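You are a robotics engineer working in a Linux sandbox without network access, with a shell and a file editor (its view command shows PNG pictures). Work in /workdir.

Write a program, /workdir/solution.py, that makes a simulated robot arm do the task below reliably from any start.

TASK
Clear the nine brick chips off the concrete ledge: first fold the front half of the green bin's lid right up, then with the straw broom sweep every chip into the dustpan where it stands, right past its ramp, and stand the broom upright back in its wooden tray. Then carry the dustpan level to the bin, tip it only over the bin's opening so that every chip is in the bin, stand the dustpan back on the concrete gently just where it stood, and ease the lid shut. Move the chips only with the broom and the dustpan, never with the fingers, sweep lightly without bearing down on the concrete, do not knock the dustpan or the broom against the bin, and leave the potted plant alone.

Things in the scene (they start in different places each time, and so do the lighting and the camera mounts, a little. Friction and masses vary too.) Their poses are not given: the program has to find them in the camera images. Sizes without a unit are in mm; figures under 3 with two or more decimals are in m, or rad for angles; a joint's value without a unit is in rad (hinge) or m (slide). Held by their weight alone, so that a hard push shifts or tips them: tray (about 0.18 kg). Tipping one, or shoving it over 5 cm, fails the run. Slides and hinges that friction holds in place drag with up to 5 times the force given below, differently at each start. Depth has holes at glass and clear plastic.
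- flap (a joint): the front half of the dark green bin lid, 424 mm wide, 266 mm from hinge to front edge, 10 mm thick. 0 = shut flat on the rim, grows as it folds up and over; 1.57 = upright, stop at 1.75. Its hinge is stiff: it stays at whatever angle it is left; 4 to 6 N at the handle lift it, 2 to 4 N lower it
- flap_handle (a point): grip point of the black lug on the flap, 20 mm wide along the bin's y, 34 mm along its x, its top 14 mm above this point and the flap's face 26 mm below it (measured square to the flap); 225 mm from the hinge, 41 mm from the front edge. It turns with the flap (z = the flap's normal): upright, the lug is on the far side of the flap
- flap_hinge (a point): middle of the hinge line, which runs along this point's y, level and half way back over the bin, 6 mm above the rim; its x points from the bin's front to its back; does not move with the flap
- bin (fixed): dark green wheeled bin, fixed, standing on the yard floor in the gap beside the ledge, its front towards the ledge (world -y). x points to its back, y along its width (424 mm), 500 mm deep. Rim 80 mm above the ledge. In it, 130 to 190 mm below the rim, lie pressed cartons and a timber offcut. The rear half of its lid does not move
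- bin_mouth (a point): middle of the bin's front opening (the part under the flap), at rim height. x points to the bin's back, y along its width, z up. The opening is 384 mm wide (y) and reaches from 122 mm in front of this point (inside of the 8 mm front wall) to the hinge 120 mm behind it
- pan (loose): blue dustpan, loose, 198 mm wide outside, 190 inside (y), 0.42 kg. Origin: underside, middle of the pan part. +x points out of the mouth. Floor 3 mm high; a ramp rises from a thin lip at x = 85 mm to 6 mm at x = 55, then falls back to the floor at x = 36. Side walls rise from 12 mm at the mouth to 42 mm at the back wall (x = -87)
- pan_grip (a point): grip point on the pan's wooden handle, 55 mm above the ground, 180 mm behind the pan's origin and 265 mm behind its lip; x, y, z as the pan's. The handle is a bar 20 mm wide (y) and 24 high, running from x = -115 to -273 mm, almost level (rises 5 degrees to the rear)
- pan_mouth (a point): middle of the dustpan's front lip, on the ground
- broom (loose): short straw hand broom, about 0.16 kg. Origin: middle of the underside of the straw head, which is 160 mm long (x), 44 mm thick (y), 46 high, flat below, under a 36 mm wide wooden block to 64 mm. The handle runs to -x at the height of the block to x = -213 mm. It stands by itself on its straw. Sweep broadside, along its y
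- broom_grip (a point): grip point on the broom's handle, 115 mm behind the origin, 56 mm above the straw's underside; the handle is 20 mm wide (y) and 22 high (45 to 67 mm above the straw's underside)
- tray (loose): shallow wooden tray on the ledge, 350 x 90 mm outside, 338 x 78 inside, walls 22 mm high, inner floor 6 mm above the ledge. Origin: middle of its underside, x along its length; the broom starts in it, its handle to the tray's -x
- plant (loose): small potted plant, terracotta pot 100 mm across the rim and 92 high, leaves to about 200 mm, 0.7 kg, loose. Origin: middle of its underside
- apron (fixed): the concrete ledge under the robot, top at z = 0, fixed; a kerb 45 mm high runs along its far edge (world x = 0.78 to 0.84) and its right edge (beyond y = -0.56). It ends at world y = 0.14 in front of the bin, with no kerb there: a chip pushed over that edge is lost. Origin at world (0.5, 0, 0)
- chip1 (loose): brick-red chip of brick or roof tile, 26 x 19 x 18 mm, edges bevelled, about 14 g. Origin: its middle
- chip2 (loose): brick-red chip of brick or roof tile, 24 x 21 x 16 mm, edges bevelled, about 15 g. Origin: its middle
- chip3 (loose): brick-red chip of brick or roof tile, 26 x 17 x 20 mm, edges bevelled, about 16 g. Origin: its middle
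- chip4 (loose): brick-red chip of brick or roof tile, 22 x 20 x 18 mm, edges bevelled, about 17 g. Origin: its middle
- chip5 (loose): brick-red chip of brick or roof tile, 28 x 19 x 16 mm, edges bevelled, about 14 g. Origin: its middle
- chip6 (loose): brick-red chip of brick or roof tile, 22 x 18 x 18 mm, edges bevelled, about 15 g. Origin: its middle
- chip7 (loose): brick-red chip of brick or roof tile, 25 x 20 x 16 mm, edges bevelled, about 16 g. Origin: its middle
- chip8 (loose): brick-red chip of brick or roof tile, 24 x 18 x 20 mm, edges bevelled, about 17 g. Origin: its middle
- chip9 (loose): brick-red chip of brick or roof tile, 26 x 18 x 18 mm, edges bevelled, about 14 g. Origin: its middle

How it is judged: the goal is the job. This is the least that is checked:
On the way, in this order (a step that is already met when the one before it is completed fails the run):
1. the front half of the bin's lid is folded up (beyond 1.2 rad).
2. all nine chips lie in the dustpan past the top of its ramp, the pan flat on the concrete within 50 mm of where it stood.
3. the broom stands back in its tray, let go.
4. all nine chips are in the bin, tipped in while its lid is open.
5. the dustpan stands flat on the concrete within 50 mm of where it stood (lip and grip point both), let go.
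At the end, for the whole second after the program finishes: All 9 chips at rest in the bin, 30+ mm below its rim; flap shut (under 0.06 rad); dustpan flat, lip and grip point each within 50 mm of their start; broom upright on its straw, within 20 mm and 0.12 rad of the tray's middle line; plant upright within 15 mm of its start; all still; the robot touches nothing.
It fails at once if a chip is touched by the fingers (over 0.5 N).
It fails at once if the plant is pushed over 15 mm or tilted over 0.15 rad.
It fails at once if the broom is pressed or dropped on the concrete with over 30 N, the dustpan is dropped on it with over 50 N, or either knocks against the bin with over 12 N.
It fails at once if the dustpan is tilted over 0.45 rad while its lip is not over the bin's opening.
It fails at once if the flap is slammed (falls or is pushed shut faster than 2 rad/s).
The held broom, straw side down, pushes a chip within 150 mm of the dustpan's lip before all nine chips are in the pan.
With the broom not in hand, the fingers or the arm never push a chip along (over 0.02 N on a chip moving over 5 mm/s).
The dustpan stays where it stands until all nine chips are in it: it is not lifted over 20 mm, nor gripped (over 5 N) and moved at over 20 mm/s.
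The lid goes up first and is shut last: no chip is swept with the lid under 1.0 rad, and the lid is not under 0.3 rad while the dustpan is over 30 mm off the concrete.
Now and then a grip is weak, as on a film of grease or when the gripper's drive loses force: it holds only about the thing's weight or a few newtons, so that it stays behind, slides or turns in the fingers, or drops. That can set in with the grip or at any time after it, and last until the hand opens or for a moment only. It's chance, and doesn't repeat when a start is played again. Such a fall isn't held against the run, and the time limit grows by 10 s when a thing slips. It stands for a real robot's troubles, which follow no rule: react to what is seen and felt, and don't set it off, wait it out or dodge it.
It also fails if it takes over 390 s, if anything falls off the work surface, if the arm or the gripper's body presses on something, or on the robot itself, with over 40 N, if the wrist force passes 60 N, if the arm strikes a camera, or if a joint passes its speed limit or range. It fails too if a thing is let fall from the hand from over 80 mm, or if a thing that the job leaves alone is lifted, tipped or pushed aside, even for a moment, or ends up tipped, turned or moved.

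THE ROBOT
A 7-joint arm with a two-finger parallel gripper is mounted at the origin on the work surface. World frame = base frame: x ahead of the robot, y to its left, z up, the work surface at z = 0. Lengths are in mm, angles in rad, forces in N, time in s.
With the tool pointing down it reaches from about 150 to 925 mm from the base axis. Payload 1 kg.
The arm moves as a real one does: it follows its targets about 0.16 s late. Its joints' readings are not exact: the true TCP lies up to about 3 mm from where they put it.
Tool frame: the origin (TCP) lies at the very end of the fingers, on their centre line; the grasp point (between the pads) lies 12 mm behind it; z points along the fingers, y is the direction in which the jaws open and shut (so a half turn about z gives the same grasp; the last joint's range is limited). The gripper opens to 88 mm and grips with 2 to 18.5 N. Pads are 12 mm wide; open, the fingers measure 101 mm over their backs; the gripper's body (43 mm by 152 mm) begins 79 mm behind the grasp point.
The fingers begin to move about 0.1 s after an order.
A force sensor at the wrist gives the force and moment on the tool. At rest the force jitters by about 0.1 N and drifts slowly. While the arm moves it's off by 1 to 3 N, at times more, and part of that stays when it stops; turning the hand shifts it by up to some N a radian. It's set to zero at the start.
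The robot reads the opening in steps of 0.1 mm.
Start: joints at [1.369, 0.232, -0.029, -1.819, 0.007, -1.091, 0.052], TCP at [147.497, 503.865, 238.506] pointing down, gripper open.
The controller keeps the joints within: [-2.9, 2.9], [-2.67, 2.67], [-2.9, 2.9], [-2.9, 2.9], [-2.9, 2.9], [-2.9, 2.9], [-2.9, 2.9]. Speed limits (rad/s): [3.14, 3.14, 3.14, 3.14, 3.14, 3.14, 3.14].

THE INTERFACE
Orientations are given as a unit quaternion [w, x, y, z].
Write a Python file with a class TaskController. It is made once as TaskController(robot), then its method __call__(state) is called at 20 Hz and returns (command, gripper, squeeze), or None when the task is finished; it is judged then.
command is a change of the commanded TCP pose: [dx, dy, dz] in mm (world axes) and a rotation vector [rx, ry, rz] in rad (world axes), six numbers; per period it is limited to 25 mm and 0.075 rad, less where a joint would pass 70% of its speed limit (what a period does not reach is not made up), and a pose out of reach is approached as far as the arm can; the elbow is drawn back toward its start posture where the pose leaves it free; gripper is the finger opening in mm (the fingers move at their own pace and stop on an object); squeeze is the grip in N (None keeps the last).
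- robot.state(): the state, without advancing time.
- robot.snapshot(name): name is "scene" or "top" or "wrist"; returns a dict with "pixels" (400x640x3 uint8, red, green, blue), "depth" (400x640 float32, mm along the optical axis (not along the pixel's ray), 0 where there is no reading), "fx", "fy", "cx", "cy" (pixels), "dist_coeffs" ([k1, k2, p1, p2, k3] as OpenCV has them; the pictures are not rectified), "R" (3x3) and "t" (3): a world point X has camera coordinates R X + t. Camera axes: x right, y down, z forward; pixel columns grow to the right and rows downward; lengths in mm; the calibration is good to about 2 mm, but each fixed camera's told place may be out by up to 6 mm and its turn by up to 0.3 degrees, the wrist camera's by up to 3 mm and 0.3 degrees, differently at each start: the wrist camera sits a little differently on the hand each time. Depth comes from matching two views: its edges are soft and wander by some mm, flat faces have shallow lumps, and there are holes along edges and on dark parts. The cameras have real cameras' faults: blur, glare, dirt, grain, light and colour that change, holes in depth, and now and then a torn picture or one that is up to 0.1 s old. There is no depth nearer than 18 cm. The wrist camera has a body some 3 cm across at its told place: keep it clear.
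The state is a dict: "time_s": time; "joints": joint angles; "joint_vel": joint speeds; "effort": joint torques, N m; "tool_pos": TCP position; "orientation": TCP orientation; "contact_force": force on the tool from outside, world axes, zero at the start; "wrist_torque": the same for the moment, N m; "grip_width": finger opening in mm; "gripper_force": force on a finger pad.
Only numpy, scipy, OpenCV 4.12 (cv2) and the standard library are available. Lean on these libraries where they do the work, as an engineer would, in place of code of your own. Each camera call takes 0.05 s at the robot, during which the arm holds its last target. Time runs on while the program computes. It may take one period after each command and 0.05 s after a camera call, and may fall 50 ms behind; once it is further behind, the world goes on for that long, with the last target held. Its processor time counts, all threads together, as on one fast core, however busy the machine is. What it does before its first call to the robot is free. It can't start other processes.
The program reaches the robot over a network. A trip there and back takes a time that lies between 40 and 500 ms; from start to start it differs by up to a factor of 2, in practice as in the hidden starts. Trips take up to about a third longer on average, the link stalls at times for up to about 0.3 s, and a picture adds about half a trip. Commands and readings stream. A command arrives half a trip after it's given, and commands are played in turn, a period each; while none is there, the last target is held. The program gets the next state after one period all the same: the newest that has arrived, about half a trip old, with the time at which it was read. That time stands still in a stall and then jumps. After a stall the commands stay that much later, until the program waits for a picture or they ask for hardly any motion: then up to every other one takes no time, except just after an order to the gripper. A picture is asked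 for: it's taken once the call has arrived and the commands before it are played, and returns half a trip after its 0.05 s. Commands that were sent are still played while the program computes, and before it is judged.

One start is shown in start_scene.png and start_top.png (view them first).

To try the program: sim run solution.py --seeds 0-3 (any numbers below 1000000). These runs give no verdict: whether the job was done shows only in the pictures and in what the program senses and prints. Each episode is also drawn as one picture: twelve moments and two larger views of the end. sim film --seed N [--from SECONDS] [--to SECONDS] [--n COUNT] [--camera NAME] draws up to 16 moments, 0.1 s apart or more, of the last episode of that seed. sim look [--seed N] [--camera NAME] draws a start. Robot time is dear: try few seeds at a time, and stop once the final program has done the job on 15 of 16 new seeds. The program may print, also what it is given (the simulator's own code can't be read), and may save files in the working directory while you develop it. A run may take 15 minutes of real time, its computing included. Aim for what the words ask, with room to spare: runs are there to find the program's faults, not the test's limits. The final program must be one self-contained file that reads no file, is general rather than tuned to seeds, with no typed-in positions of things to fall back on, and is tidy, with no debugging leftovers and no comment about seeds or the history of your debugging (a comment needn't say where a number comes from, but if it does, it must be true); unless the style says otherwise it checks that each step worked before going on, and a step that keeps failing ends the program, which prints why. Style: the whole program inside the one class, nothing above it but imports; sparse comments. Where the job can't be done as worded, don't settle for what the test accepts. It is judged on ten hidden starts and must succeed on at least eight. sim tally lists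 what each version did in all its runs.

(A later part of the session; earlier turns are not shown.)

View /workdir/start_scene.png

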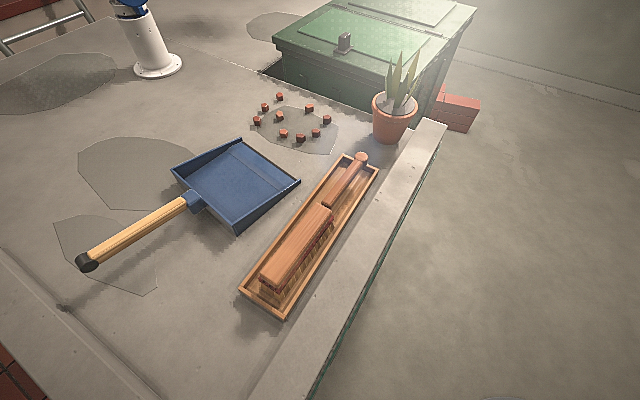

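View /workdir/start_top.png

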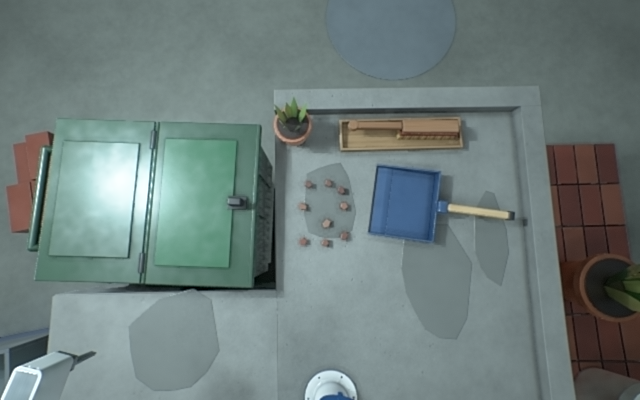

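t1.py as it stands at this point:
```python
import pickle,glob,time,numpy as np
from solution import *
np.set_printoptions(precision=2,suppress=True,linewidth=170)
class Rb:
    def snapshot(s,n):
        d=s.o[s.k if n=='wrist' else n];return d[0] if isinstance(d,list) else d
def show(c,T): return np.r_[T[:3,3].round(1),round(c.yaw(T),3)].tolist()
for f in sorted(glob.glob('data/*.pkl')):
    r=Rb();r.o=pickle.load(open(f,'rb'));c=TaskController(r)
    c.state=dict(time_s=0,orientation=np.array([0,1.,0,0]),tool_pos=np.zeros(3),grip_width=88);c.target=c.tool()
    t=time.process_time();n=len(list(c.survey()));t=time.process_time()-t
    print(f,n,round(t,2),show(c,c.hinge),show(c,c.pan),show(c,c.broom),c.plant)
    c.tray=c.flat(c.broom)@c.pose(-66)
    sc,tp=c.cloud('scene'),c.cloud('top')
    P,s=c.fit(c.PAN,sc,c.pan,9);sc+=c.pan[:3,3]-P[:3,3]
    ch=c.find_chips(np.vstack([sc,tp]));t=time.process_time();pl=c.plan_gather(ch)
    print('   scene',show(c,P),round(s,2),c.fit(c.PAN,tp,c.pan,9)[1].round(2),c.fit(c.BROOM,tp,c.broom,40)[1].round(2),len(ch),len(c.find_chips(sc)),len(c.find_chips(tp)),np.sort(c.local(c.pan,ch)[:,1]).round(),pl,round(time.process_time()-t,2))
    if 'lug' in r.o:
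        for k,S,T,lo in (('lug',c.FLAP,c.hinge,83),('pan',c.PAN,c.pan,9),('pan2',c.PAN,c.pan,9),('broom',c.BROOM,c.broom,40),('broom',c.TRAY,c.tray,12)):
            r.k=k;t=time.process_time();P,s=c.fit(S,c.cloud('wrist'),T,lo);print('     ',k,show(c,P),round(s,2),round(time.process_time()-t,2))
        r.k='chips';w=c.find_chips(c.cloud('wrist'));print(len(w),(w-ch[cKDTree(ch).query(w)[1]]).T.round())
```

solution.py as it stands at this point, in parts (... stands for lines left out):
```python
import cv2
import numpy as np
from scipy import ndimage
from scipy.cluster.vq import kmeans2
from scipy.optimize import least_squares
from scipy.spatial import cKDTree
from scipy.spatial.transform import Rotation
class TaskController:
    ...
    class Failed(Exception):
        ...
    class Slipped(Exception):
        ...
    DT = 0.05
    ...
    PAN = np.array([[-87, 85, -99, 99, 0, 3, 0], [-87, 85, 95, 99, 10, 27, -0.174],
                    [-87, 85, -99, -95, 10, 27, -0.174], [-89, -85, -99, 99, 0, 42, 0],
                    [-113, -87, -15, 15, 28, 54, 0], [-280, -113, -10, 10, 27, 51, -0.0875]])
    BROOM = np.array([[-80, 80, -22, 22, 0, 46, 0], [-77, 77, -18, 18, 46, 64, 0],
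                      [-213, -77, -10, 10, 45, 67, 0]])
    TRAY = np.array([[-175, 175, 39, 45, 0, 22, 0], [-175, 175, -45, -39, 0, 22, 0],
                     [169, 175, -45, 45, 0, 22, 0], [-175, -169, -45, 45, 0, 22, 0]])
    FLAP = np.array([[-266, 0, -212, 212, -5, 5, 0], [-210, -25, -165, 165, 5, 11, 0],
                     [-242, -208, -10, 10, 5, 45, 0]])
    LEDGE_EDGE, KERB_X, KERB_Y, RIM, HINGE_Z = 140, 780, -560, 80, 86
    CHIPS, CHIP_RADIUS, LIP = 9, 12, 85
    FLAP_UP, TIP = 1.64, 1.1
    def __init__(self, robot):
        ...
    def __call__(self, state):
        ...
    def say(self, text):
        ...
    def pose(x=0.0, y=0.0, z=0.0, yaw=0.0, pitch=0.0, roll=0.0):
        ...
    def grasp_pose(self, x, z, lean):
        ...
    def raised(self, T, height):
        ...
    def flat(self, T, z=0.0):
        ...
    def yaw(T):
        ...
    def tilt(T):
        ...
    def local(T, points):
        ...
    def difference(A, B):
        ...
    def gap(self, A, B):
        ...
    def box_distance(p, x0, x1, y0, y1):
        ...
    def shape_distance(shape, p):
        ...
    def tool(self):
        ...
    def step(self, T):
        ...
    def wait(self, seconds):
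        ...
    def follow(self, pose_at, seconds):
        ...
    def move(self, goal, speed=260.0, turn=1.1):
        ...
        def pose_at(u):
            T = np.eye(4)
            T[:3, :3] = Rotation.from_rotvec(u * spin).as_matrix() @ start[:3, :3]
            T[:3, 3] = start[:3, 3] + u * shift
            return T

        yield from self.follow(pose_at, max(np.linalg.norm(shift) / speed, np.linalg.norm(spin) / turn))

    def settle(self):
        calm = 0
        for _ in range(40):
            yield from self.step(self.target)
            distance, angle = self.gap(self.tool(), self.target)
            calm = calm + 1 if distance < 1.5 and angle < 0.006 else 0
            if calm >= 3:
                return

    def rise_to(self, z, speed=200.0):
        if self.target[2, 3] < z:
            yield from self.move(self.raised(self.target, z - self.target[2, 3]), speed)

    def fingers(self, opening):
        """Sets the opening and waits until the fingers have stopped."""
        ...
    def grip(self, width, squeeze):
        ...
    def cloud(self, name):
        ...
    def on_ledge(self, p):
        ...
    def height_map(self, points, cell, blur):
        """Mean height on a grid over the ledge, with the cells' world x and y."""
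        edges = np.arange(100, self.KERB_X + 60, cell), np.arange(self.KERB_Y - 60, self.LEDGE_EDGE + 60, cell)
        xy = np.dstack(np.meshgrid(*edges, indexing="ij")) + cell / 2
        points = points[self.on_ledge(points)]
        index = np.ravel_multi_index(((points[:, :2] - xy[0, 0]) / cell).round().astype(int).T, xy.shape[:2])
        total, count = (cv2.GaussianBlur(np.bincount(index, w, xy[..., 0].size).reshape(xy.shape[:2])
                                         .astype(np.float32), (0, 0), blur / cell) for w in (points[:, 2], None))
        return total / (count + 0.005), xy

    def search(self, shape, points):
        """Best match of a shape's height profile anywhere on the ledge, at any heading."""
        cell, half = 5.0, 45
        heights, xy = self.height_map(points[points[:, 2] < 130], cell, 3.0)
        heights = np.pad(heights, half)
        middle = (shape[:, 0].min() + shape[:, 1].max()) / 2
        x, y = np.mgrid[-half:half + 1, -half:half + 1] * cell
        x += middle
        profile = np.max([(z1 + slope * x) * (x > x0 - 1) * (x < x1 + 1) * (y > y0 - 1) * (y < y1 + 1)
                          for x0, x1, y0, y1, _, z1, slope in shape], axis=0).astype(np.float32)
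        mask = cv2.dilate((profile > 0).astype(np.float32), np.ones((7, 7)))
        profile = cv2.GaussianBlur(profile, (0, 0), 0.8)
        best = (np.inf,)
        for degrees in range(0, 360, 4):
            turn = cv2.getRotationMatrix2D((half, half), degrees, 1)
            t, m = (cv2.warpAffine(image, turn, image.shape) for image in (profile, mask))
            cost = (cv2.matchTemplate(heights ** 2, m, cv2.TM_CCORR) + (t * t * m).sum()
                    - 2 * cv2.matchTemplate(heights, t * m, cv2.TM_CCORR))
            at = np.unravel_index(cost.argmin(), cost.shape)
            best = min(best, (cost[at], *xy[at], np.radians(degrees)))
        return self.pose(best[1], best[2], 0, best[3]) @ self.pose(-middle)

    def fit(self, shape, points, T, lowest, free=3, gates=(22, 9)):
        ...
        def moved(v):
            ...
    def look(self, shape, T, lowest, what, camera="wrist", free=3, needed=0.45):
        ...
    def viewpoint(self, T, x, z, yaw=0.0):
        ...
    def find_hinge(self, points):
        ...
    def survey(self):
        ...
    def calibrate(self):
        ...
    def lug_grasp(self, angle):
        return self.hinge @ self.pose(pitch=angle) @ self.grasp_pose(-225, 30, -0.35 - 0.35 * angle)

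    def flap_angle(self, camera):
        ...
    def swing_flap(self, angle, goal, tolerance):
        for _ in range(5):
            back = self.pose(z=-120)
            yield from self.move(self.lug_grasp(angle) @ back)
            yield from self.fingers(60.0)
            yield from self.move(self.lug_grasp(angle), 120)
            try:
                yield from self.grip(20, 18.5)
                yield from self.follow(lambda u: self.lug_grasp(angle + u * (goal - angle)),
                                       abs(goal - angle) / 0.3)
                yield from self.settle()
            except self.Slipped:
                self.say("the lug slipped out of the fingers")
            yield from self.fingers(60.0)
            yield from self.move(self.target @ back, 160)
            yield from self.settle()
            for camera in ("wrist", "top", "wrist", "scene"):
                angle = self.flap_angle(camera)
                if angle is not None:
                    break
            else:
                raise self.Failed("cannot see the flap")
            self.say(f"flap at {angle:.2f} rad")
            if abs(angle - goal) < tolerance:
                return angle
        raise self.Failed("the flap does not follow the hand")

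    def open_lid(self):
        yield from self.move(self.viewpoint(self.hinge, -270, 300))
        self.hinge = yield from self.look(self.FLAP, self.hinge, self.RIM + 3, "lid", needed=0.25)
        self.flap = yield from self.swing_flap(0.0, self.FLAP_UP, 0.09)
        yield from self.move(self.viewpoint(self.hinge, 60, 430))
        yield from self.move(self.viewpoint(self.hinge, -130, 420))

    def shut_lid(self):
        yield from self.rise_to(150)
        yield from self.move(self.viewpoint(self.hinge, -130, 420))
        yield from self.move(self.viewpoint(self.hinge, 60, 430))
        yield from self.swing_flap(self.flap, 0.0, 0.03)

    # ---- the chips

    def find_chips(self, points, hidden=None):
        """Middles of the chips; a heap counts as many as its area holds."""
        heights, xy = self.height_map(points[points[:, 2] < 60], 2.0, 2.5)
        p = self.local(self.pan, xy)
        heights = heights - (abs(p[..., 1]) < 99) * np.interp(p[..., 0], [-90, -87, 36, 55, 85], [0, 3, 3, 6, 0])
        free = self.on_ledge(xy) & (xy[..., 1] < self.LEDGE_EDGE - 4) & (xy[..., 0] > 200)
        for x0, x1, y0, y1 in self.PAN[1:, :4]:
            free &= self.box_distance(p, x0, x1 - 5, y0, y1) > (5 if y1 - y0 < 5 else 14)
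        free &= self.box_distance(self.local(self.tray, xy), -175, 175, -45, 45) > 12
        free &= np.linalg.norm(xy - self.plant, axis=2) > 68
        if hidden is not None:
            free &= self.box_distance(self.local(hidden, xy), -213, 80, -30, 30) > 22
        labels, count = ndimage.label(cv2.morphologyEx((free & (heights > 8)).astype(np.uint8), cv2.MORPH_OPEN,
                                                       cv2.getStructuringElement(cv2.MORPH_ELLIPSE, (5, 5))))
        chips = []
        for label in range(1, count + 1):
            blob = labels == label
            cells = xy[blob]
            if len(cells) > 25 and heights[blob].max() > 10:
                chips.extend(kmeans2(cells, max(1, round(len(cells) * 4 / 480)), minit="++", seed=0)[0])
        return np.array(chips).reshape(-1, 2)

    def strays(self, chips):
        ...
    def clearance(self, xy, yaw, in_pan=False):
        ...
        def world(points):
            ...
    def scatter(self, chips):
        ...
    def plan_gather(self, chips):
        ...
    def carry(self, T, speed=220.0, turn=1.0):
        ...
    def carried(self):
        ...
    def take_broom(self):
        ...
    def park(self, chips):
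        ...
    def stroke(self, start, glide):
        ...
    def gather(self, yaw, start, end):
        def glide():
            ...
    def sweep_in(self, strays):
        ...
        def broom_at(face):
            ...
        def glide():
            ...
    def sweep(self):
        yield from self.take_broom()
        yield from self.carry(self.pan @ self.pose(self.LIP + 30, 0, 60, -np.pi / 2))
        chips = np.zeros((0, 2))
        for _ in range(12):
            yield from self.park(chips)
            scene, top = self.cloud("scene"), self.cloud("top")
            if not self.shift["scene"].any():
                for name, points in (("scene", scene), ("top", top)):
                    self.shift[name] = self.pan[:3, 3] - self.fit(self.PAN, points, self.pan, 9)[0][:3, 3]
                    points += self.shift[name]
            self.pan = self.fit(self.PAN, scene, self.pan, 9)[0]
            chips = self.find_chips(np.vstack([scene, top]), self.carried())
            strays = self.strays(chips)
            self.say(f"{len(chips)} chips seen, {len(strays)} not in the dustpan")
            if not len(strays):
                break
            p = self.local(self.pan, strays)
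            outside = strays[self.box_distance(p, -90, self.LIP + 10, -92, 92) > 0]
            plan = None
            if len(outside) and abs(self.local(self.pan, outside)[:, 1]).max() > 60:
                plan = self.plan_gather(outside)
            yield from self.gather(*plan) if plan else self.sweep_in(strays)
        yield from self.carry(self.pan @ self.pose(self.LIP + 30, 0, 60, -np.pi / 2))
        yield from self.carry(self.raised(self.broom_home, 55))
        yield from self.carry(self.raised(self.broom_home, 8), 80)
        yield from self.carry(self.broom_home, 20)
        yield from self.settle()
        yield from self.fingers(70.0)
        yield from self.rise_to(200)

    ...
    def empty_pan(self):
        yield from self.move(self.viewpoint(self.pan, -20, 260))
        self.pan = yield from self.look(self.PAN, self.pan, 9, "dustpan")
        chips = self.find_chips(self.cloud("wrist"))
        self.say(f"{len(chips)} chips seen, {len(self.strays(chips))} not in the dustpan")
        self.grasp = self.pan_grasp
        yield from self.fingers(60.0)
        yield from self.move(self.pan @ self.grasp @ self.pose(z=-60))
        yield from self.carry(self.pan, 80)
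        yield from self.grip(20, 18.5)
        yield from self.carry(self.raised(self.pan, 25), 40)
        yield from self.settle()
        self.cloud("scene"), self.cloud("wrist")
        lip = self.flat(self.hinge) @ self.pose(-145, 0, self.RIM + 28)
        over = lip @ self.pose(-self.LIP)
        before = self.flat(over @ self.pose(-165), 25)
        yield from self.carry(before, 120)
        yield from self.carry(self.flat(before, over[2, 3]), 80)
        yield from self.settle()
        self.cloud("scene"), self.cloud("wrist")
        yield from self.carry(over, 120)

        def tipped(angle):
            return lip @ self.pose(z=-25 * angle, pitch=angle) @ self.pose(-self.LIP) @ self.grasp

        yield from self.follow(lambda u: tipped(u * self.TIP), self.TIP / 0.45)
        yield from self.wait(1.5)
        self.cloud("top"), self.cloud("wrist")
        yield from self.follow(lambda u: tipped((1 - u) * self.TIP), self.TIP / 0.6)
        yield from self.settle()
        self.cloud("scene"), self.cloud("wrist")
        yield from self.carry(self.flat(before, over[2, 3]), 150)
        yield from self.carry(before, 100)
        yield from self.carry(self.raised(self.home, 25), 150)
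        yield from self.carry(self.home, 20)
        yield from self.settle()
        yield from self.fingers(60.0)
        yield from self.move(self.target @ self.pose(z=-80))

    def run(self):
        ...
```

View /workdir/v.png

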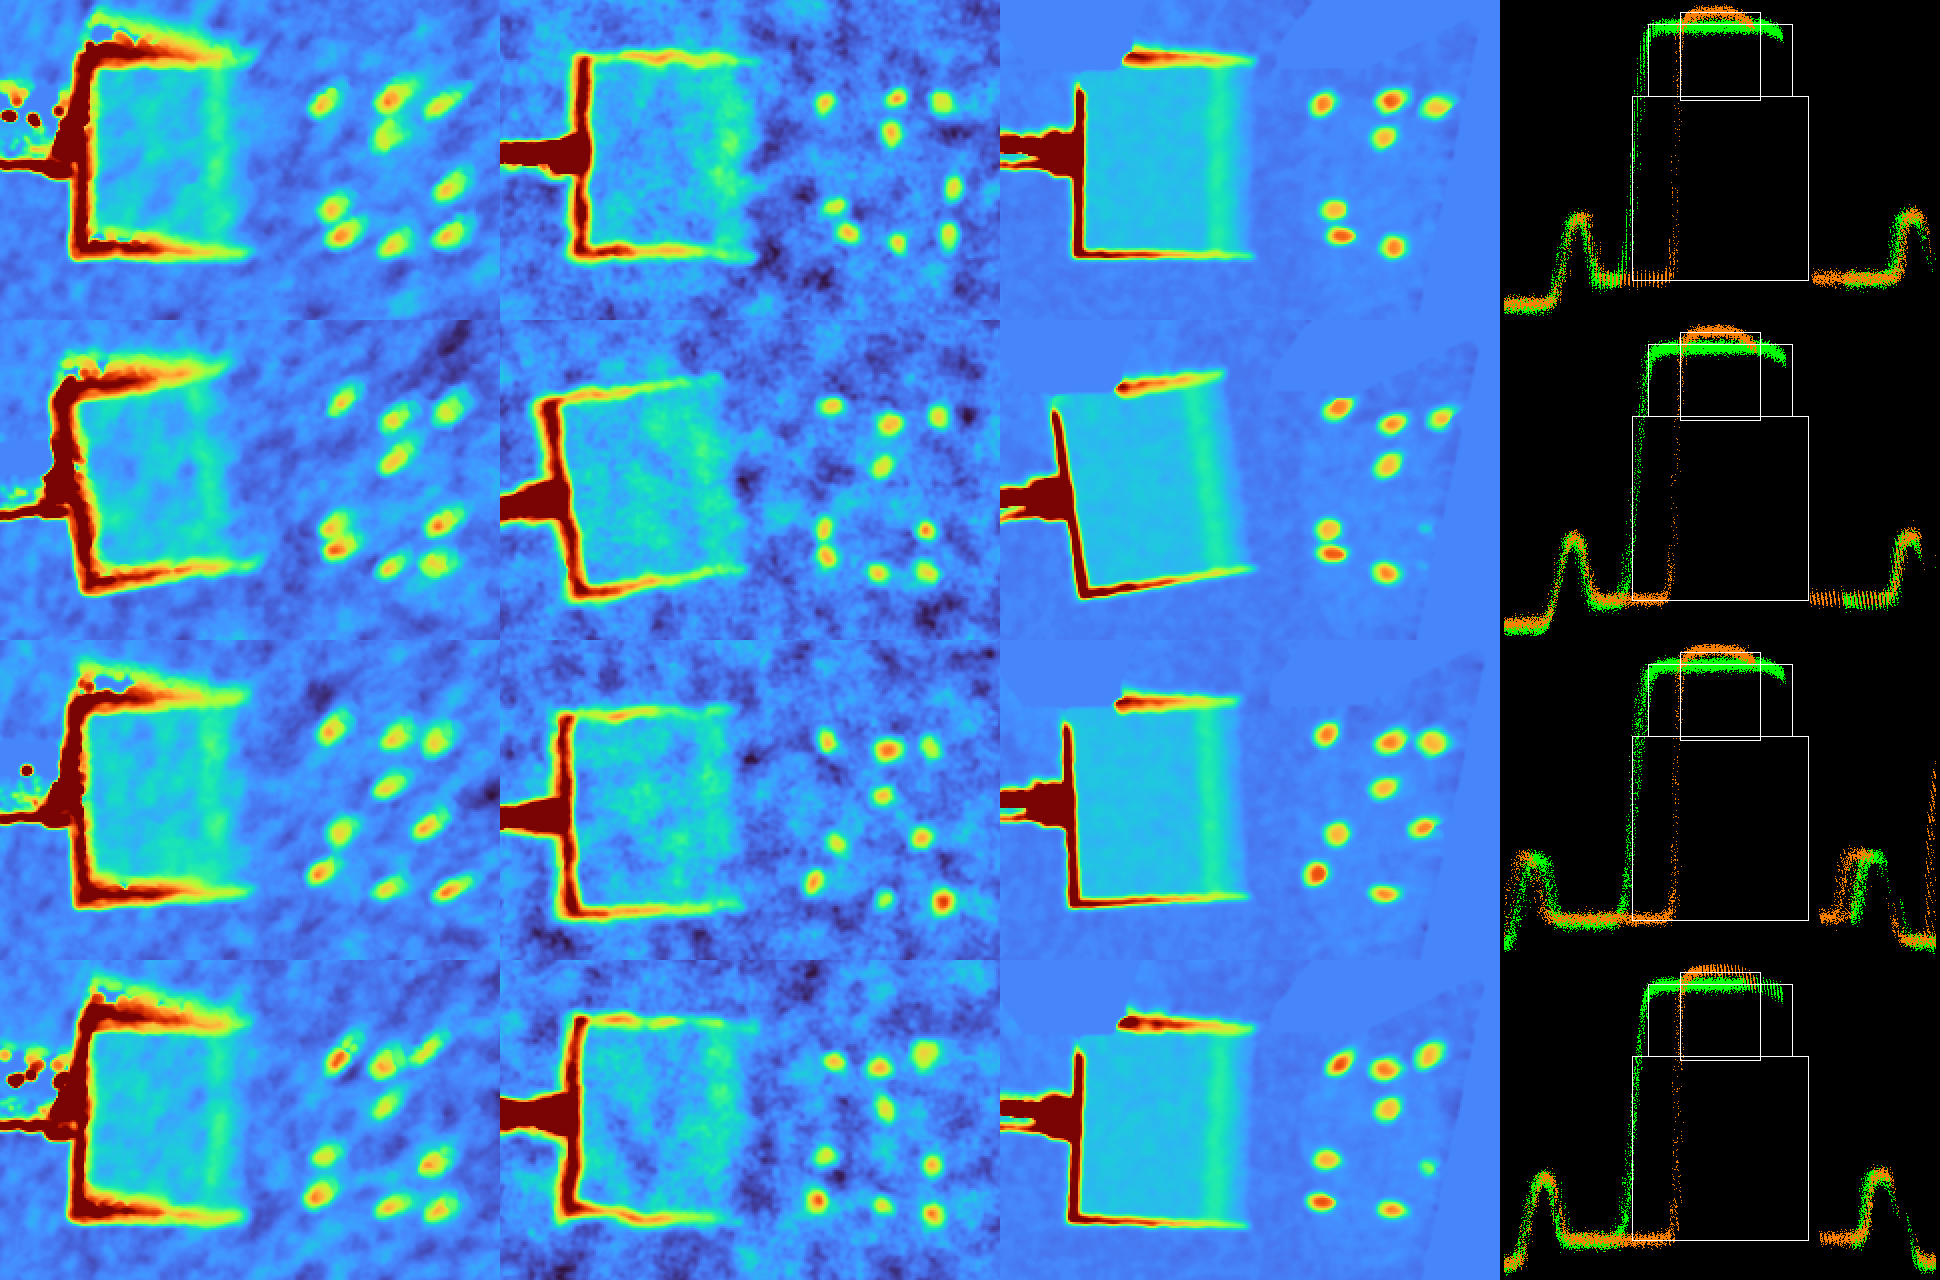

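```bash
cd /workdir; python3 - <<'E'
s=open('solution.py').read()
s=s.replace("return total / (count + 0.005), xy","return total / np.where(count > 0.03, count, np.nan), xy")
s=s.replace("heights = np.pad(heights, half)","heights = np.pad(np.nan_to_num(heights), half)")
s=s.replace('''    def find_chips(self, points, hidden=None):''','''    def find_chips(self, clouds, hidden=None):''')
s=s.replace('''        heights, xy = self.height_map(points[points[:, 2] < 60], 2.0, 2.5)
''','''        maps, grids = zip(*(self.height_map(points[points[:, 2] < 60], 2.0, 2.5) for points in clouds))
        low, high, xy = np.fmin.reduce(maps), np.fmax.reduce(maps), grids[0]
        heights = np.nan_to_num(np.minimum((low + high) / 2, low + 2))
''')
s=s.replace('''        for x0, x1, y0, y1 in self.PAN[1:, :4]:
            free &= self.box_distance(p, x0, x1 - 5, y0, y1) > (5 if y1 - y0 < 5 else 14)
''','''        for x0, x1, y0, y1 in self.PAN[1:, :4]:
            free &= self.box_distance(p, x0, x1 - 5, y0, y1) > np.interp(p[..., 0], [-100, -87, 85], [24, 12, 3])
''')
s=s.replace('''cv2.getStructuringElement(cv2.MORPH_ELLIPSE, (5, 5))))''','''np.ones((3, 3))))''')
s=s.replace("len(cells) > 25 and","len(cells) > 18 and")
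s=s.replace("self.find_chips(np.vstack([scene, top]),","self.find_chips([scene, top],").replace('self.find_chips(self.cloud("wrist"))','self.find_chips([self.cloud("wrist")])')
open('solution.py','w').write(s)
t=open('t1.py').read().replace("np.vstack([sc,tp])","[sc,tp]").replace("len(c.find_chips(sc)),len(c.find_chips(tp)),","").replace("c.find_chips(c.cloud('wrist'))","c.find_chips([c.cloud('wrist')])").replace("r.k='chips';","r.k='pan';c.pan=c.fit(c.PAN,c.cloud('wrist'),c.pan,9)[0];r.k='chips';")
open('t1.py','w').write(t)
E
OMP_NUM_THREADS=1 python3 t1.py | grep -v -e ^data -e '^      ' | cut -c1-130
cat > go.sh <<'E'
#!/bin/bash
cd /workdir; cat solution.py wrap.txt > dev.py; sim run dev.py --seeds $1
E
chmod +x go.sh; time ./go.sh 1
```

```text
   scene [478.6, -216.5, 0.0, 1.553] 1.0 0.67 0.84 10 [-87. -78. -77. -50. -31.  23.  53.  53.  58. 253.] (np.float64(-0.400000000
9 [[  3.   2.   4.   5.   3.   4.   3.   4.   5.]
 [ -6.  -5.  -6. -10.  -7.  -3.  -4.  -9.  -6.]]
   scene [481.9, -227.8, 0.0, 1.73] 1.0 0.63 0.82 9 [-129. -124.  -97.  -90.  -72.  -19.   22.   22.   48.] (np.float64(1.54999999
9 [[ 1.  2.  0. -0. -2.  1.  0. -1.  0.]
 [ 2.  3.  0. -0.  4.  1.  3.  2.  2.]]
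   scene [481.7, -222.7, 0.0, 1.617] 1.0 0.67 0.81 9 [-101.  -96.  -77.  -39.  -37.    7.   51.   53.   63.] (np.float64(1.6999999
9 [[ -8.  -8.  -8.  -8. -10.  -9.  -8.  -9.  -6.]
 [ -3.   0.  -3.  -2.   1.  -2.  -1.   1.  -2.]]
   scene [482.9, -219.2, 0.0, 1.526] 1.0 0.59 0.82 9 [-82. -79. -72. -35. -30.  21.  60.  64.  78.] (np.float64(1.549999999999998)
9 [[5. 4. 4. 4. 6. 6. 7. 5. 5.]
 [3. 3. 2. 1. 1. 2. 2. 4. 3.]]
   scene [503.3, -256.3, 0.0, 1.459] 1.0 0.67 0.83 12 [-150. -143. -139.  -44.  -35.  -33.    5.   31.   64.  116.  121.  123.] (n
   scene [493.7, -217.9, 0.0, 1.718] 1.0 0.59 0.85 10 [-183. -125. -114.  -92.  -69.  -51.   -1.   31.   33.   53.] (np.float64(1.
   scene [491.2, -246.8, 0.0, 1.673] 1.0 0.6 0.83 9 [-99. -89. -80. -47. -42.  -3.  37.  45.  61.] (np.float64(1.549999999999998),
   scene [467.2, -245.0, 0.0, 1.553] 1.0 0.67 0.79 9 [-91. -91. -82. -48. -34.  16.  45.  49.  50.] (np.float64(1.549999999999998)
   scene [461.2, -233.0, 0.0, 1.537] 1.0 0.63 0.8 10 [-192. -105.  -94.  -87.  -51.  -46.   -3.   48.   60.   64.] (np.float64(1.5
   scene [491.9, -219.0, 0.0, 1.574] 1.0 0.63 0.82 9 [-65. -59. -59. -30. -28.  18.  64.  73.  78.] (np.float64(1.549999999999998)
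   scene [490.1, -210.0, 0.0, 1.699] 1.0 0.64 0.82 9 [-106.  -97.  -86.  -60.  -54.    2.   37.   55.   55.] (np.float64(1.5499999
   scene [469.9, -220.2, 0.0, 1.735] 1.0 0.66 0.87 9 [-147. -127. -125.  -84.  -69.  -50.    3.    9.   14.] (np.float64(1.5499999
   scene [464.8, -203.4, 0.0, 1.414] 1.0 0.67 0.81 9 [-72. -71. -69. -41. -20.  27.  72.  76.  97.] (np.float64(1.3999999999999981
   scene [510.2, -211.9, 0.0, 1.405] 1.0 0.64 0.82 9 [-30. -12. -11.   1.  40.  62. 126. 127. 128.] (np.float64(1.549999999999998)
   scene [478.2, -224.5, 0.0, 1.61] 1.0 0.61 0.87 9 [-96. -90. -85. -54. -44.   3.  48.  59.  64.] (np.float64(1.549999999999998),
   scene [476.4, -257.3, 0.0, 1.671] 1.0 0.63 0.82 8 [-117. -116.  -95.  -68.  -26.   25.   36.   36.] (np.float64(1.2499999999999
   scene [513.4, -246.2, 0.0, 1.635] 1.0 0.68 0.82 9 [-77. -62. -57. -30. -13.  33.  68.  69.  82.] (np.float64(1.699999999999998)
seed 1: ran (54.51 s, 0.17 s of it while the program computed)
  peaks (forces smoothed over 0.04 s; joint_speed as a share of its limit): {'wrist_N': 12.94, 'joint_speed': 0.57}
  printed:
    /workdir/runs/r1799221485_6769.pkl
    [ 34.9 s] flap at 1.61 rad
    Traceback (most recent call last):
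      File "/workdir/dev.py", line 649, in __call__
        out = _Base.__call__(s, st)
      File "/workdir/dev.py", line 53, in __call__
        command = next(self.job)
      File "/workdir/dev.py", line 626, in run
        yield from self.sweep()
      File "/workdir/dev.py", line 548, in sweep
        yield from self.take_broom()
      File "/workdir/dev.py", line 508, in take_broom
        yield from self.grip(36, 14)
      File "/workdir/dev.py", line 183, in grip
        raise self.Slipped
    program.TaskController.Slipped
seed 1 drawn, picture: /workdir/pics/film_18_1.png
1 run

real	0m51.799s
user	0m0.052s
sys	0m0.000s
```

```bash
cd /workdir; cat > lg.py <<'E'
import pickle,sys,glob,numpy as np
np.set_printoptions(precision=1,suppress=True,linewidth=200)
def load(f):
    f=sorted(glob.glob('/workdir/runs/*%s*'%f))[-1]
    L,S,M=[],[],[]
    with open(f,'rb') as h:
        while True:
            try: a,b,c=pickle.load(h)
            except Exception: break
            L+=a;S+=b;M+=c
    return L,S,M
if __name__=='__main__':
    L,S,M=load(sys.argv[1]);t0,t1,k=map(float,sys.argv[2:5])
    for st,T,op,n in [l for l in L if t0<=l[0]['time_s']<=t1][::int(k)]:
        print('%6.2f'%st['time_s'],st['tool_pos'],'e',st['tool_pos']-T[:3,3],'F',st['contact_force'],'M',(st['wrist_torque']*1000).round().astype(int),'w%.1f/%d g%.1f'%(st['grip_width'],op,st['gripper_force']),'/'.join(x for x in n.split('/')[1:] if x not in('step',)))
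E
python3 lg.py 6769 22 56 6
```

View /workdir/pics/film_18_1.png

```text
 22.04 [565.7 241.2 105. ] e [ 0.2 -0.1  0.3] F [ 0.4  0.3 -0.1] M [-113   -9   -5] w60.0/0 g0.0 open_lid/swing_flap/grip/fingers
 22.36 [565.5 241.2 104.6] e [-0.1 -0.1 -0.1] F [0.3 0.2 0.2] M [-106   -6  -10] w52.4/0 g0.0 open_lid/swing_flap/grip/fingers
 22.65 [566.4 241.3 104.6] e [ 0.9 -0.  -0.1] F [ 3.2  1.3 -2.3] M [ -78 -526 -214] w19.9/0 g18.5 open_lid/swing_flap/grip/fingers
 22.96 [566.4 241.3 104.6] e [ 0.9 -0.7 -6.3] F [ 5.1  2.2 -4.3] M [-110 -875 -352] w19.9/0 g18.5 open_lid/swing_flap/follow
 23.26 [566.4 241.3 104.8] e [  1.2  -3.9 -24.4] F [ 6.6  2.3 -6.4] M [  -71 -1137  -424] w19.9/0 g18.5 open_lid/swing_flap/follow
 23.55 [566.3 242.5 114.9] e [  1.5  -7.7 -33.4] F [ 7.   2.5 -7.8] M [ -311 -1357  -459] w19.9/0 g18.5 open_lid/swing_flap/follow
 23.84 [566. 246. 133.] e [  1.8 -10.9 -33.9] F [ 7.5  1.6 -8. ] M [ -302 -1391  -399] w19.9/0 g18.5 open_lid/swing_flap/follow
 24.16 [565.6 251.6 152.7] e [  2.1 -13.6 -32. ] F [ 7.3  1.9 -7.6] M [ -246 -1460  -328] w19.9/0 g18.5 open_lid/swing_flap/follow
 24.46 [565.1 258.5 170.7] e [  2.5 -16.6 -31.1] F [ 8.6  1.1 -8. ] M [ -206 -1532  -256] w19.9/0 g18.5 open_lid/swing_flap/follow
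 24.77 [564.4 267.  188.5] e [  2.8 -19.4 -29.4] F [ 9.6  0.9 -9.2] M [ -165 -1568  -160] w19.9/0 g18.5 open_lid/swing_flap/follow
 25.07 [563.6 277.3 205.7] e [  3.  -21.7 -27.2] F [ 9.3  1.2 -8.9] M [  -19 -1612   -77] w19.9/0 g18.5 open_lid/swing_flap/follow
 25.36 [562.7 288.6 221.4] e [  3.3 -24.4 -25.3] F [  9.1   1.4 -10. ] M [   28 -1644    27] w19.9/0 g18.5 open_lid/swing_flap/follow
 25.67 [561.7 301.2 236. ] e [  3.6 -27.  -23.2] F [ 9.3  0.1 -9.2] M [   -1 -1607   130] w19.9/0 g18.5 open_lid/swing_flap/follow
 25.96 [560.6 314.2 248.8] e [  3.9 -30.1 -21.5] F [ 8.5 -1.  -7.8] M [  -76 -1525   192] w19.9/0 g18.5 open_lid/swing_flap/follow
 26.26 [559.4 328.6 260.7] e [  4.2 -32.8 -19.1] F [ 7.9 -2.3 -7.8] M [ -207 -1362   247] w19.9/0 g18.5 open_lid/swing_flap/follow
 26.56 [558.2 344.  271.5] e [  4.5 -35.2 -16.3] F [ 5.2 -3.4 -7.1] M [ -373 -1153   281] w19.9/0 g18.5 open_lid/swing_flap/follow
 26.80 [557.1 357.3 279.3] e [  5.  -40.4 -14.8] F [ 4.1 -4.6 -4.3] M [-540 -975  246] w19.9/0 g18.5 open_lid/swing_flap/follow
 27.16 [555.5 376.1 288.4] e [  5.1 -40.5 -10.4] F [ 4.  -4.9 -3. ] M [-696 -727  221] w19.9/0 g18.5 open_lid/swing_flap/follow
 27.45 [554.3 391.1 294.1] e [  5.5 -44.8  -7.7] F [ 2.8 -5.1 -2.6] M [-851 -608  201] w19.9/0 g18.5 open_lid/swing_flap/follow
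 27.75 [552.8 410.3 299.7] e [  5.7 -45.   -3.3] F [ 1.2 -5.3  0.4] M [-975 -447  144] w19.9/0 g18.5 open_lid/swing_flap/follow
 28.06 [551.1 430.6 303.5] e [  5.7 -44.2   1.1] F [ 1.1 -5.4  1.5] M [-1060  -351   111] w19.9/0 g18.5 open_lid/swing_flap/follow
 28.35 [549.6 450.1 305.4] e [  5.7 -42.8   5. ] F [ 2.1 -5.7  2.8] M [-1103  -306   132] w19.9/0 g18.5 open_lid/swing_flap/follow
 28.65 [547.9 470.2 305.5] e [  4.6 -28.7   6.2] F [ 1.  -5.8  4.6] M [-1118  -297   186] w19.9/0 g18.5 open_lid/swing_flap/settle
 28.97 [546.5 488.9 303.9] e [ 3.1 -9.9  4.5] F [ 2.4 -4.1  5.8] M [-1224  -345   241] w19.9/0 g18.5 open_lid/swing_flap/settle
 29.26 [546.1 493.5 303.2] e [ 2.8 -5.4  3.9] F [ 2.5 -3.6  5.4] M [-1174  -324   256] w19.9/0 g18.5 open_lid/swing_flap/settle
 29.56 [546.1 493.7 303.2] e [ 2.7 -5.2  3.9] F [ 3.6 -3.4  5.7] M [-1178  -429   354] w19.9/0 g18.5 open_lid/swing_flap/settle
 29.85 [546.1 493.7 303.2] e [ 2.7 -5.2  3.9] F [ 3.4 -3.5  5.6] M [-1188  -444   363] w19.9/0 g18.5 open_lid/swing_flap/settle
 30.16 [546.1 493.7 303.2] e [ 2.7 -5.2  3.9] F [ 3.2 -3.5  5.5] M [-1185  -433   358] w19.9/0 g18.5 open_lid/swing_flap/settle
 30.46 [546.1 493.7 303.2] e [ 2.7 -5.2  3.9] F [ 3.2 -3.4  5.6] M [-1174  -439   363] w19.9/0 g18.5 open_lid/swing_flap/settle
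 30.76 [546.1 493.7 303.2] e [ 2.7 -5.2  3.9] F [ 3.5 -3.6  5.5] M [-1184  -425   357] w19.9/60 g18.5 open_lid/swing_flap/fingers
 31.06 [546.1 493.7 303.2] e [ 2.7 -5.2  3.9] F [ 3.2 -3.6  5.7] M [-1184  -443   371] w19.9/60 g18.5 open_lid/swing_flap/fingers
 31.35 [542.3 499.5 298.6] e [-1.1  0.6 -0.7] F [0.2 0.4 0.5] M [215  11  -4] w54.6/60 g0.0 open_lid/swing_flap/fingers
 31.66 [542.6 499.5 298.9] e [-0.7  0.6 -0.5] F [0.3 0.3 0.1] M [221  22   2] w60.0/60 g0.0 open_lid/swing_flap/fingers
 31.92 [543.3 498.9 299.2] e [  1.1 -12.8 -15. ] F [0.1 0.8 0.2] M [214  21  -6] w60.0/60 g0.0 open_lid/swing_flap/move/follow
 32.26 [543.4 500.  300.6] e [  3.6 -40.6 -46.8] F [-0.5  0.4  0.1] M [210  19  -6] w60.0/60 g0.0 open_lid/swing_flap/move/follow
 32.57 [542.8 515.9 321.1] e [  5.4 -52.2 -58.1] F [ 0.6  0.2 -0. ] M [220  15   5] w60.0/60 g0.0 open_lid/swing_flap/move/follow
 32.84 [540.7 542.8 352.2] e [  4.1 -34.5 -37.6] F [0.2 0.6 1. ] M [216   7   3] w60.0/60 g0.0 open_lid/swing_flap/settle
 33.16 [534.6 563.1 375. ] e [ -2.  -14.2 -14.8] F [-0.2  1.2  0.8] M [234  20   2] w60.0/60 g0.0 open_lid/swing_flap/settle
 33.45 [529.  564.5 380.1] e [ -7.6 -12.9  -9.8] F [0.6 0.6 0.3] M [221  11  -1] w60.0/60 g0.0 open_lid/swing_flap/settle
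 33.75 [529.6 563.5 381.2] e [ -7.  -13.9  -8.6] F [ 0.   0.7 -0.1] M [220  16  -7] w60.0/60 g0.0 open_lid/swing_flap/settle
 34.06 [530.  563.  381.6] e [ -6.6 -14.3  -8.2] F [0.3 0.6 0.3] M [215  11  -1] w60.0/60 g0.0 open_lid/swing_flap/settle
 34.36 [530.  563.  381.7] e [ -6.6 -14.3  -8.2] F [0.  0.5 0.2] M [210  18  -3] w60.0/60 g0.0 open_lid/swing_flap/settle
 34.66 [530.  563.  381.7] e [ -6.6 -14.3  -8.2] F [0.5 0.4 0.3] M [215  17  -8] w60.0/60 g0.0 open_lid/swing_flap/settle
 35.48 [530.  563.  381.7] e [ -6.9 -11.5 -10.2] F [0.1 0.6 0.3] M [223  18   5] w60.0/60 g0.0 open_lid/move/follow
 35.77 [529.9 564.3 379.6] e [ -8.5   7.6 -25. ] F [0.1 0.9 0.2] M [240  16 -12] w60.0/60 g0.0 open_lid/move/follow
 36.08 [531.4 555.8 386.9] e [ -8.9  21.5 -33.7] F [ 0.3  1.  -0.1] M [214  28  -1] w60.0/60 g0.0 open_lid/move/follow
 36.33 [533.  536.9 401.2] e [ -8.4  15.3 -28.4] F [ 0.4 -0.  -0.4] M [120   5  -4] w60.0/60 g0.0 open_lid/move/follow
 36.68 [534.  512.3 419. ] e [-9.4 13.3 -9.9] F [ 0.4 -0.5  1.4] M [15  0 -6] w60.0/60 g0.0 open_lid/move/follow
 36.98 [534.7 502.7 421.4] e [-14.3  70.3  -4. ] F [-0.4  0.6  0.9] M [13  0 -9] w60.0/60 g0.0 open_lid/move/follow
 37.27 [538.8 457.5 418.6] e [-16.2  94.5  -3.1] F [-0.1  0.5  1.4] M [20 -9  3] w60.0/60 g0.0 open_lid/move/follow
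 37.58 [545.2 387.2 415.4] e [-12.6  55.3  -4.6] F [1.4 0.6 0.3] M [ 2  3 -3] w60.0/60 g0.0 open_lid/move/follow
 37.87 [550.  331.1 412.7] e [-3.2 31.2  0.9] F [ 0.4 -0.7  0.4] M [-16 -11 -11] w60.0/60 g0.0 move/follow
 38.17 [549.7 309.5 409.1] e [ 6.6 81.1 15.5] F [0.1 0.6 0.8] M [30  0  2] w60.0/60 g0.0 move/follow
 38.48 [542.2 254.4 395.5] e [ 9.5 99.  20.6] F [0.1 0.9 0.3] M [ 12 -11   1] w60.0/60 g0.0 move/follow
 38.77 [532.  181.6 377.2] e [ 9.7 99.3 21. ] F [0.  0.1 1.7] M [-4 -4 -3] w60.0/60 g0.0 move/follow
 39.08 [521.4 106.5 358.1] e [ 9.4 97.2 20.5] F [-0.8  0.8 -0.4] M [ 2 -3 -3] w60.0/60 g0.0 move/follow
 39.37 [511.8  37.3 340.3] e [ 10.2 101.   21.4] F [-0.9  1.2  0.4] M [4 6 1] w60.0/60 g0.0 move/follow
 39.67 [501.  -37.8 322.1] e [ 9.8 98.9 21.9] F [-0.4  0.3  0.6] M [  7 -13   1] w60.0/60 g0.0 move/follow
 39.98 [ 490.8 -108.8  304.2] e [ 8.6 91.9 20.3] F [-0.2 -1.8 -0. ] M [ 0 -4  2] w60.0/60 g0.0 move/follow
 40.27 [ 480.5 -172.9  286.8] e [-2.3 43.2  7.1] F [1.  1.3 0.7] M [6 4 3] w60.0/70 g0.0 sweep/take_broom/move/follow
 40.55 [ 473.2 -221.2  274.2] e [-40.   -2.3  -1.3] F [-1.1 -0.7 -0.6] M [-11 -12  -4] w60.0/70 g0.0 sweep/take_broom/move/follow
 40.83 [ 479.7 -230.8  271.4] e [-77.7  -8.    1.9] F [-0.3  0.8  0.4] M [ 0  7 -1] w69.8/70 g0.0 sweep/take_broom/move/follow
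 41.17 [ 518.4 -235.4  266.2] e [-83.2  -8.5   2.7] F [0.6 0.  0.1] M [-9  6 -6] w70.0/70 g0.0 sweep/take_broom/move/follow
 41.48 [ 563.7 -239.5  259.8] e [-82.1  -8.7   2.3] F [-1.  -0.5  2.5] M [19  0 -4] w70.0/70 g0.0 sweep/take_broom/move/follow
 41.77 [ 608.6 -242.3  253.5] e [-78.6  -7.7   1.7] F [-1.1  1.4  0.1] M [ -1   7 -10] w70.0/70 g0.0 sweep/take_broom/move/follow
 42.07 [ 651.9 -245.2  247.6] e [-49.1  -9.4  -2.4] F [-1.7 -0.4  0.4] M [ -2  -4 -23] w70.0/70 g0.0 sweep/take_broom/look/settle
 42.35 [ 685.4 -249.4  242.9] e [-15.6 -13.6  -7.1] F [-0.1  0.8  0.8] M [-11 -12 -21] w70.0/70 g0.0 sweep/take_broom/look/settle
 42.67 [ 694.4 -250.   240.5] e [ -6.6 -14.2  -9.5] F [-0.8  1.2  0.3] M [  7   8 -10] w70.0/70 g0.0 sweep/take_broom/look/settle
 42.97 [ 694.7 -250.2  241.9] e [ -6.4 -14.4  -8.1] F [-0.8  0.3 -0.2] M [  3   0 -13] w70.0/70 g0.0 sweep/take_broom/look/settle
 43.23 [ 694.4 -250.2  241.9] e [ -6.6 -14.3  -8.1] F [-1.   0.9  0.2] M [  1   0 -19] w70.0/70 g0.0 sweep/take_broom/look/settle
 43.57 [ 694.4 -250.1  241.8] e [ -6.6 -14.3  -8.2] F [-1.   0.7 -0.1] M [ 20   5 -22] w70.0/70 g0.0 sweep/take_broom/look/settle
 43.88 [ 694.4 -250.1  241.8] e [ -6.6 -14.3  -8.2] F [-1.1  0.5  0.1] M [  7   1 -16] w70.0/70 g0.0 sweep/take_broom/look/settle
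 44.67 [ 694.4 -250.2  241.8] e [ -6.6 -14.4  -8.2] F [-0.6  0.7 -0.1] M [  9   2 -10] w70.0/70 g0.0 sweep/take_broom/look/settle
 45.38 [ 694.4 -250.1  241.8] e [ -6.6 -14.3  -8.2] F [-0.8  0.6  0.1] M [  6   1 -11] w70.0/70 g0.0 sweep/take_broom/look/settle
 45.67 [ 694.4 -250.1  241.8] e [ -6.6 -14.3  -8.2] F [-0.8  0.5  0.2] M [ 18   7 -10] w70.0/70 g0.0 sweep/take_broom/look/settle
 45.98 [ 694.4 -250.1  241.8] e [ -6.6 -14.3  -8.2] F [-0.9  0.6 -0.1] M [  6  -1 -24] w70.0/70 g0.0 sweep/take_broom/look/settle
 46.29 [ 694.4 -250.1  241.8] e [ -6.6 -14.3  -8.2] F [-0.9  0.6  0. ] M [ 13  -2 -16] w70.0/70 g0.0 sweep/take_broom/look/settle
 46.59 [ 694.4 -250.1  241.8] e [ -6.6 -14.3  -8.2] F [-1.   0.6 -0.1] M [  5  -1 -22] w70.0/70 g0.0 sweep/take_broom/look/settle
 46.89 [ 694.4 -250.1  241.8] e [ -6.6 -14.3  -8.2] F [-0.9  0.5  0.1] M [  9   8 -19] w70.0/70 g0.0 sweep/take_broom/look/settle
 47.63 [ 694.4 -250.1  241.8] e [ -6.7 -14.1  -7. ] F [-1.   0.5  0. ] M [  4   3 -18] w70.0/70 g0.0 sweep/take_broom/carry/move/follow
 48.33 [ 694.4 -250.1  241.8] e [-7.6 -6.9 25.9] F [-0.6  0.5  0.2] M [  6   4 -16] w70.0/70 g0.0 sweep/take_broom/carry/move/follow
 48.63 [ 695.2 -253.   230.8] e [-8.3  2.9 73.4] F [-2.   0.6  0.5] M [ 10   5 -23] w70.0/70 g0.0 sweep/take_broom/carry/move/follow
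 48.93 [ 696.  -263.7  179.4] e [-8.9  3.3 73.2] F [-0.4  1.4  0. ] M [  5  -1 -18] w70.0/70 g0.0 sweep/take_broom/carry/move/follow
 49.23 [ 697.2 -276.2  121.7] e [-8.  -6.5 28.9] F [ 0.5  0.1 -0.4] M [ -4  -4 -13] w70.0/70 g0.0 sweep/take_broom/carry/move/follow
 49.53 [ 698.2 -283.3   88.7] e [ -7.  -13.6   9.7] F [-0.1  0.8  0.2] M [-2  5 -8] w70.0/70 g0.0 sweep/take_broom/carry/move/follow
 49.81 [ 699.  -284.    81.8] e [ -6.2 -14.3  21.6] F [-0.5  0.4  0.9] M [  3   4 -14] w70.0/70 g0.0 sweep/take_broom/carry/move/follow
 50.12 [ 698.6 -283.9   62.9] e [ -6.6 -14.2   8.9] F [-0.8  1.   0.2] M [  2  -4 -12] w70.0/70 g0.0 sweep/take_broom/grip/settle
 50.43 [ 698.5 -283.9   48. ] e [ -6.7 -14.3  -6. ] F [-0.6  1.2  0.9] M [ -2   2 -10] w70.0/70 g0.0 sweep/take_broom/grip/settle
 50.73 [ 698.7 -284.    46. ] e [ -6.5 -14.3  -8. ] F [-0.6  0.4  0.8] M [ -7  -1 -16] w70.0/70 g0.0 sweep/take_broom/grip/settle
 51.03 [ 698.6 -284.    45.7] e [ -6.6 -14.3  -8.3] F [-0.5  0.7  0.8] M [ -8   5 -17] w70.0/70 g0.0 sweep/take_broom/grip/settle
 51.33 [ 698.5 -284.    45.5] e [ -6.7 -14.3  -8.5] F [-0.7  0.7  0.8] M [ 2 11 -1] w70.0/70 g0.0 sweep/take_broom/grip/settle
 51.62 [ 698.5 -284.    45.4] e [ -6.7 -14.3  -8.6] F [-0.6  0.6  0.5] M [ 4  5 -7] w70.0/70 g0.0 sweep/take_broom/grip/settle
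 51.92 [ 698.4 -283.9   45.2] e [ -6.8 -14.3  -8.8] F [-0.6  0.9  0.5] M [ -5   1 -14] w70.0/70 g0.0 sweep/take_broom/grip/settle
 52.23 [ 698.5 -284.    45.6] e [ -6.7 -14.3  -8.4] F [-0.6  0.6  0.4] M [  0  23 -13] w70.0/0 g0.0 sweep/take_broom/grip/fingers
 52.53 [ 698.6 -284.    45.8] e [ -6.6 -14.3  -8.2] F [-0.6  0.7  0.4] M [  2   4 -15] w68.6/0 g0.0 sweep/take_broom/grip/fingers
 52.82 [ 698.7 -283.9   45.8] e [ -6.5 -14.2  -8.2] F [-1.   1.1  0.7] M [41 23  0] w43.5/0 g14.0 sweep/take_broom/grip/fingers
```

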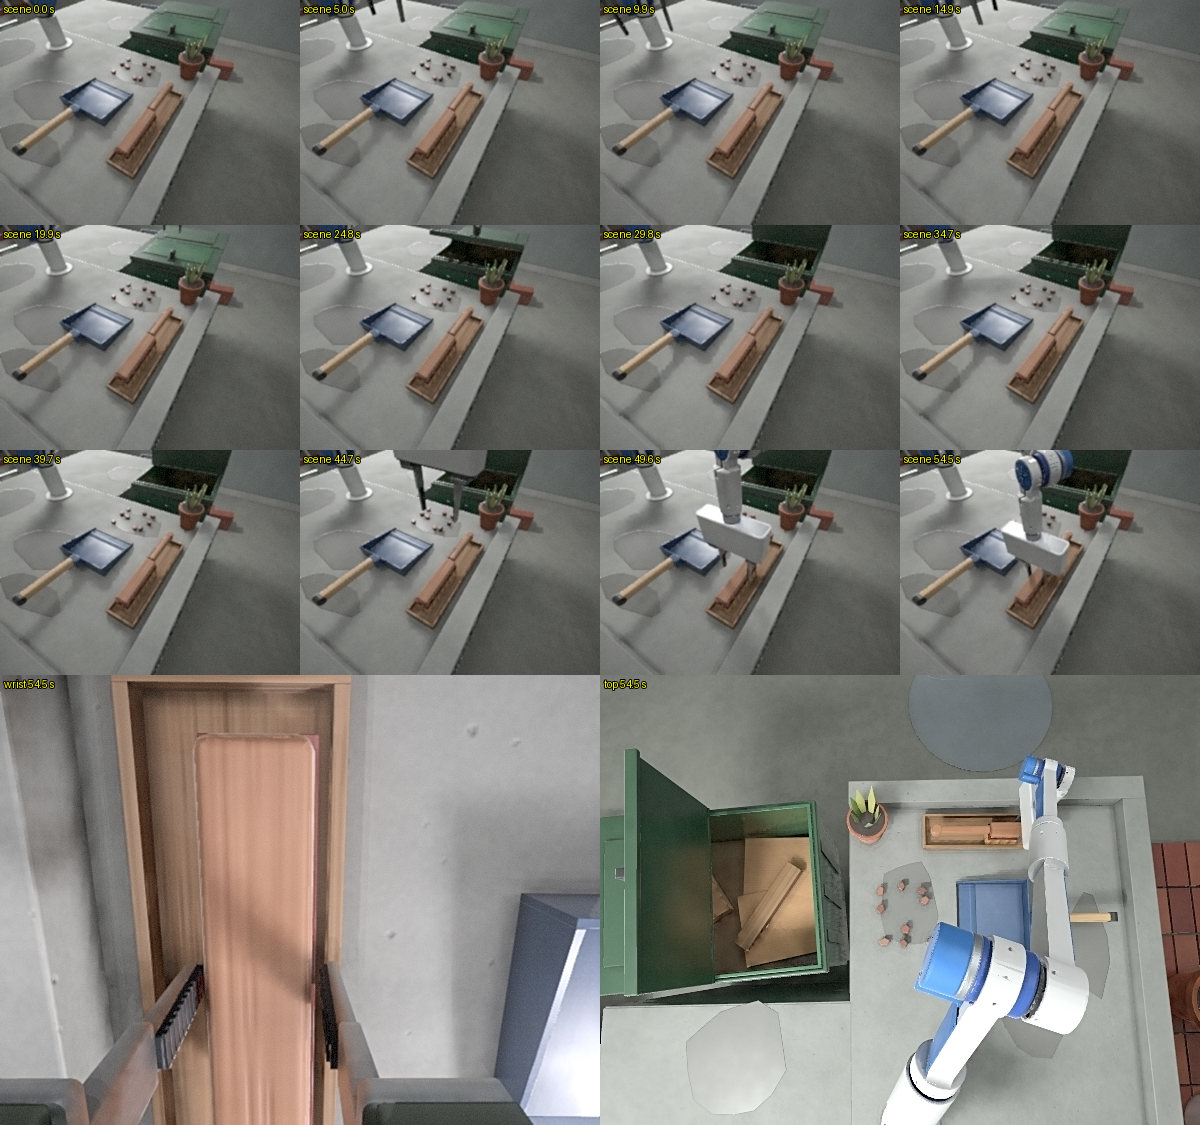

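```bash
cd /workdir; python3 - <<'E'
s=open('solution.py').read()
a=s.index("    def settle(self):");b=s.index("    def rise_to")
s=s[:a]+'''    def rest(self):
        """Waits until the arm has reached its target or has stopped short of it."""
        began, poses = self.state["time_s"], {}
        for _ in range(80):
            yield from self.step(self.target)
            poses[self.state["time_s"]] = self.tool()
            recent = list(poses.values())[-4:]
            moved, turned = self.gap(recent[0], recent[-1])
            distance, angle = self.gap(recent[-1], self.target)
            arrived = distance < 2 and angle < 0.012
            if len(recent) == 4 and moved < 0.6 and turned < 0.003 and (arrived or max(poses) - began > 1.4):
                return

    def settle(self):
        """Rests, and makes up for motion that the controller has dropped."""
        goal = self.target
        for retry in (True, False):
            yield from self.rest()
            distance, angle = self.gap(self.tool(), goal)
            if (distance < 4 and angle < 0.02) or np.linalg.norm(self.state["contact_force"]) > 3.5:
                return
            self.say(f"off target by {distance:.0f} mm, {angle:.2f} rad")
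            self.target = self.tool()
            if retry:
                yield from self.move(goal, 100, 0.5)

'''+s[b:]
s=s.replace("-0.35 - 0.35 * angle","-0.6 - 0.44 * angle").replace("back = self.pose(z=-120)","back = self.pose(z=-85)")
s=s.replace('''                                       abs(goal - angle) / 0.3)
                yield from self.settle()
''','''                                       abs(goal - angle) / 0.3)
                yield from self.rest()
                x, _, z = self.local(self.hinge, (self.tool() @ self.pose(z=-12))[:3, 3])
                lag = np.clip(goal - np.arctan2(z, -x) + np.arctan2(30, 225), -0.12, 0.12)
                yield from self.follow(lambda u: self.lug_grasp(goal + u * lag), abs(lag) / 0.15)
                yield from self.rest()
''')
s=s.replace("self.viewpoint(self.hinge, 60, 430)","self.viewpoint(self.hinge, 45, 405)").replace("self.viewpoint(self.hinge, -130, 420)","self.viewpoint(self.hinge, -110, 405)")
open('solution.py','w').write(s)
E
time ./go.sh 1
```

```text
seed 1: ran (179.98 s, 1.35 s of it while the program computed)
  peaks (forces smoothed over 0.04 s; joint_speed as a share of its limit): {'wrist_N': 19.68, 'joint_speed': 0.4}
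  printed:
    /workdir/runs/r1799221575_8002.pkl
    [ 35.0 s] flap at 1.64 rad
    [ 54.1 s] 10 chips seen, 10 not in the dustpan
    [ 64.1 s] 9 chips seen, 9 not in the dustpan
    [ 73.6 s] 8 chips seen, 8 not in the dustpan
    [ 83.5 s] 7 chips seen, 7 not in the dustpan
    [ 97.8 s] 8 chips seen, 1 not in the dustpan
    [107.5 s] 6 chips seen, 0 not in the dustpan
    [121.6 s] 7 chips seen, 0 not in the dustpan
    [178.1 s] flap at -0.01 rad
    [178.1 s] done
seed 1 drawn, picture: /workdir/pics/film_19_1.png
1 run

real	3m48.174s
user	0m0.039s
sys	0m0.012s
```

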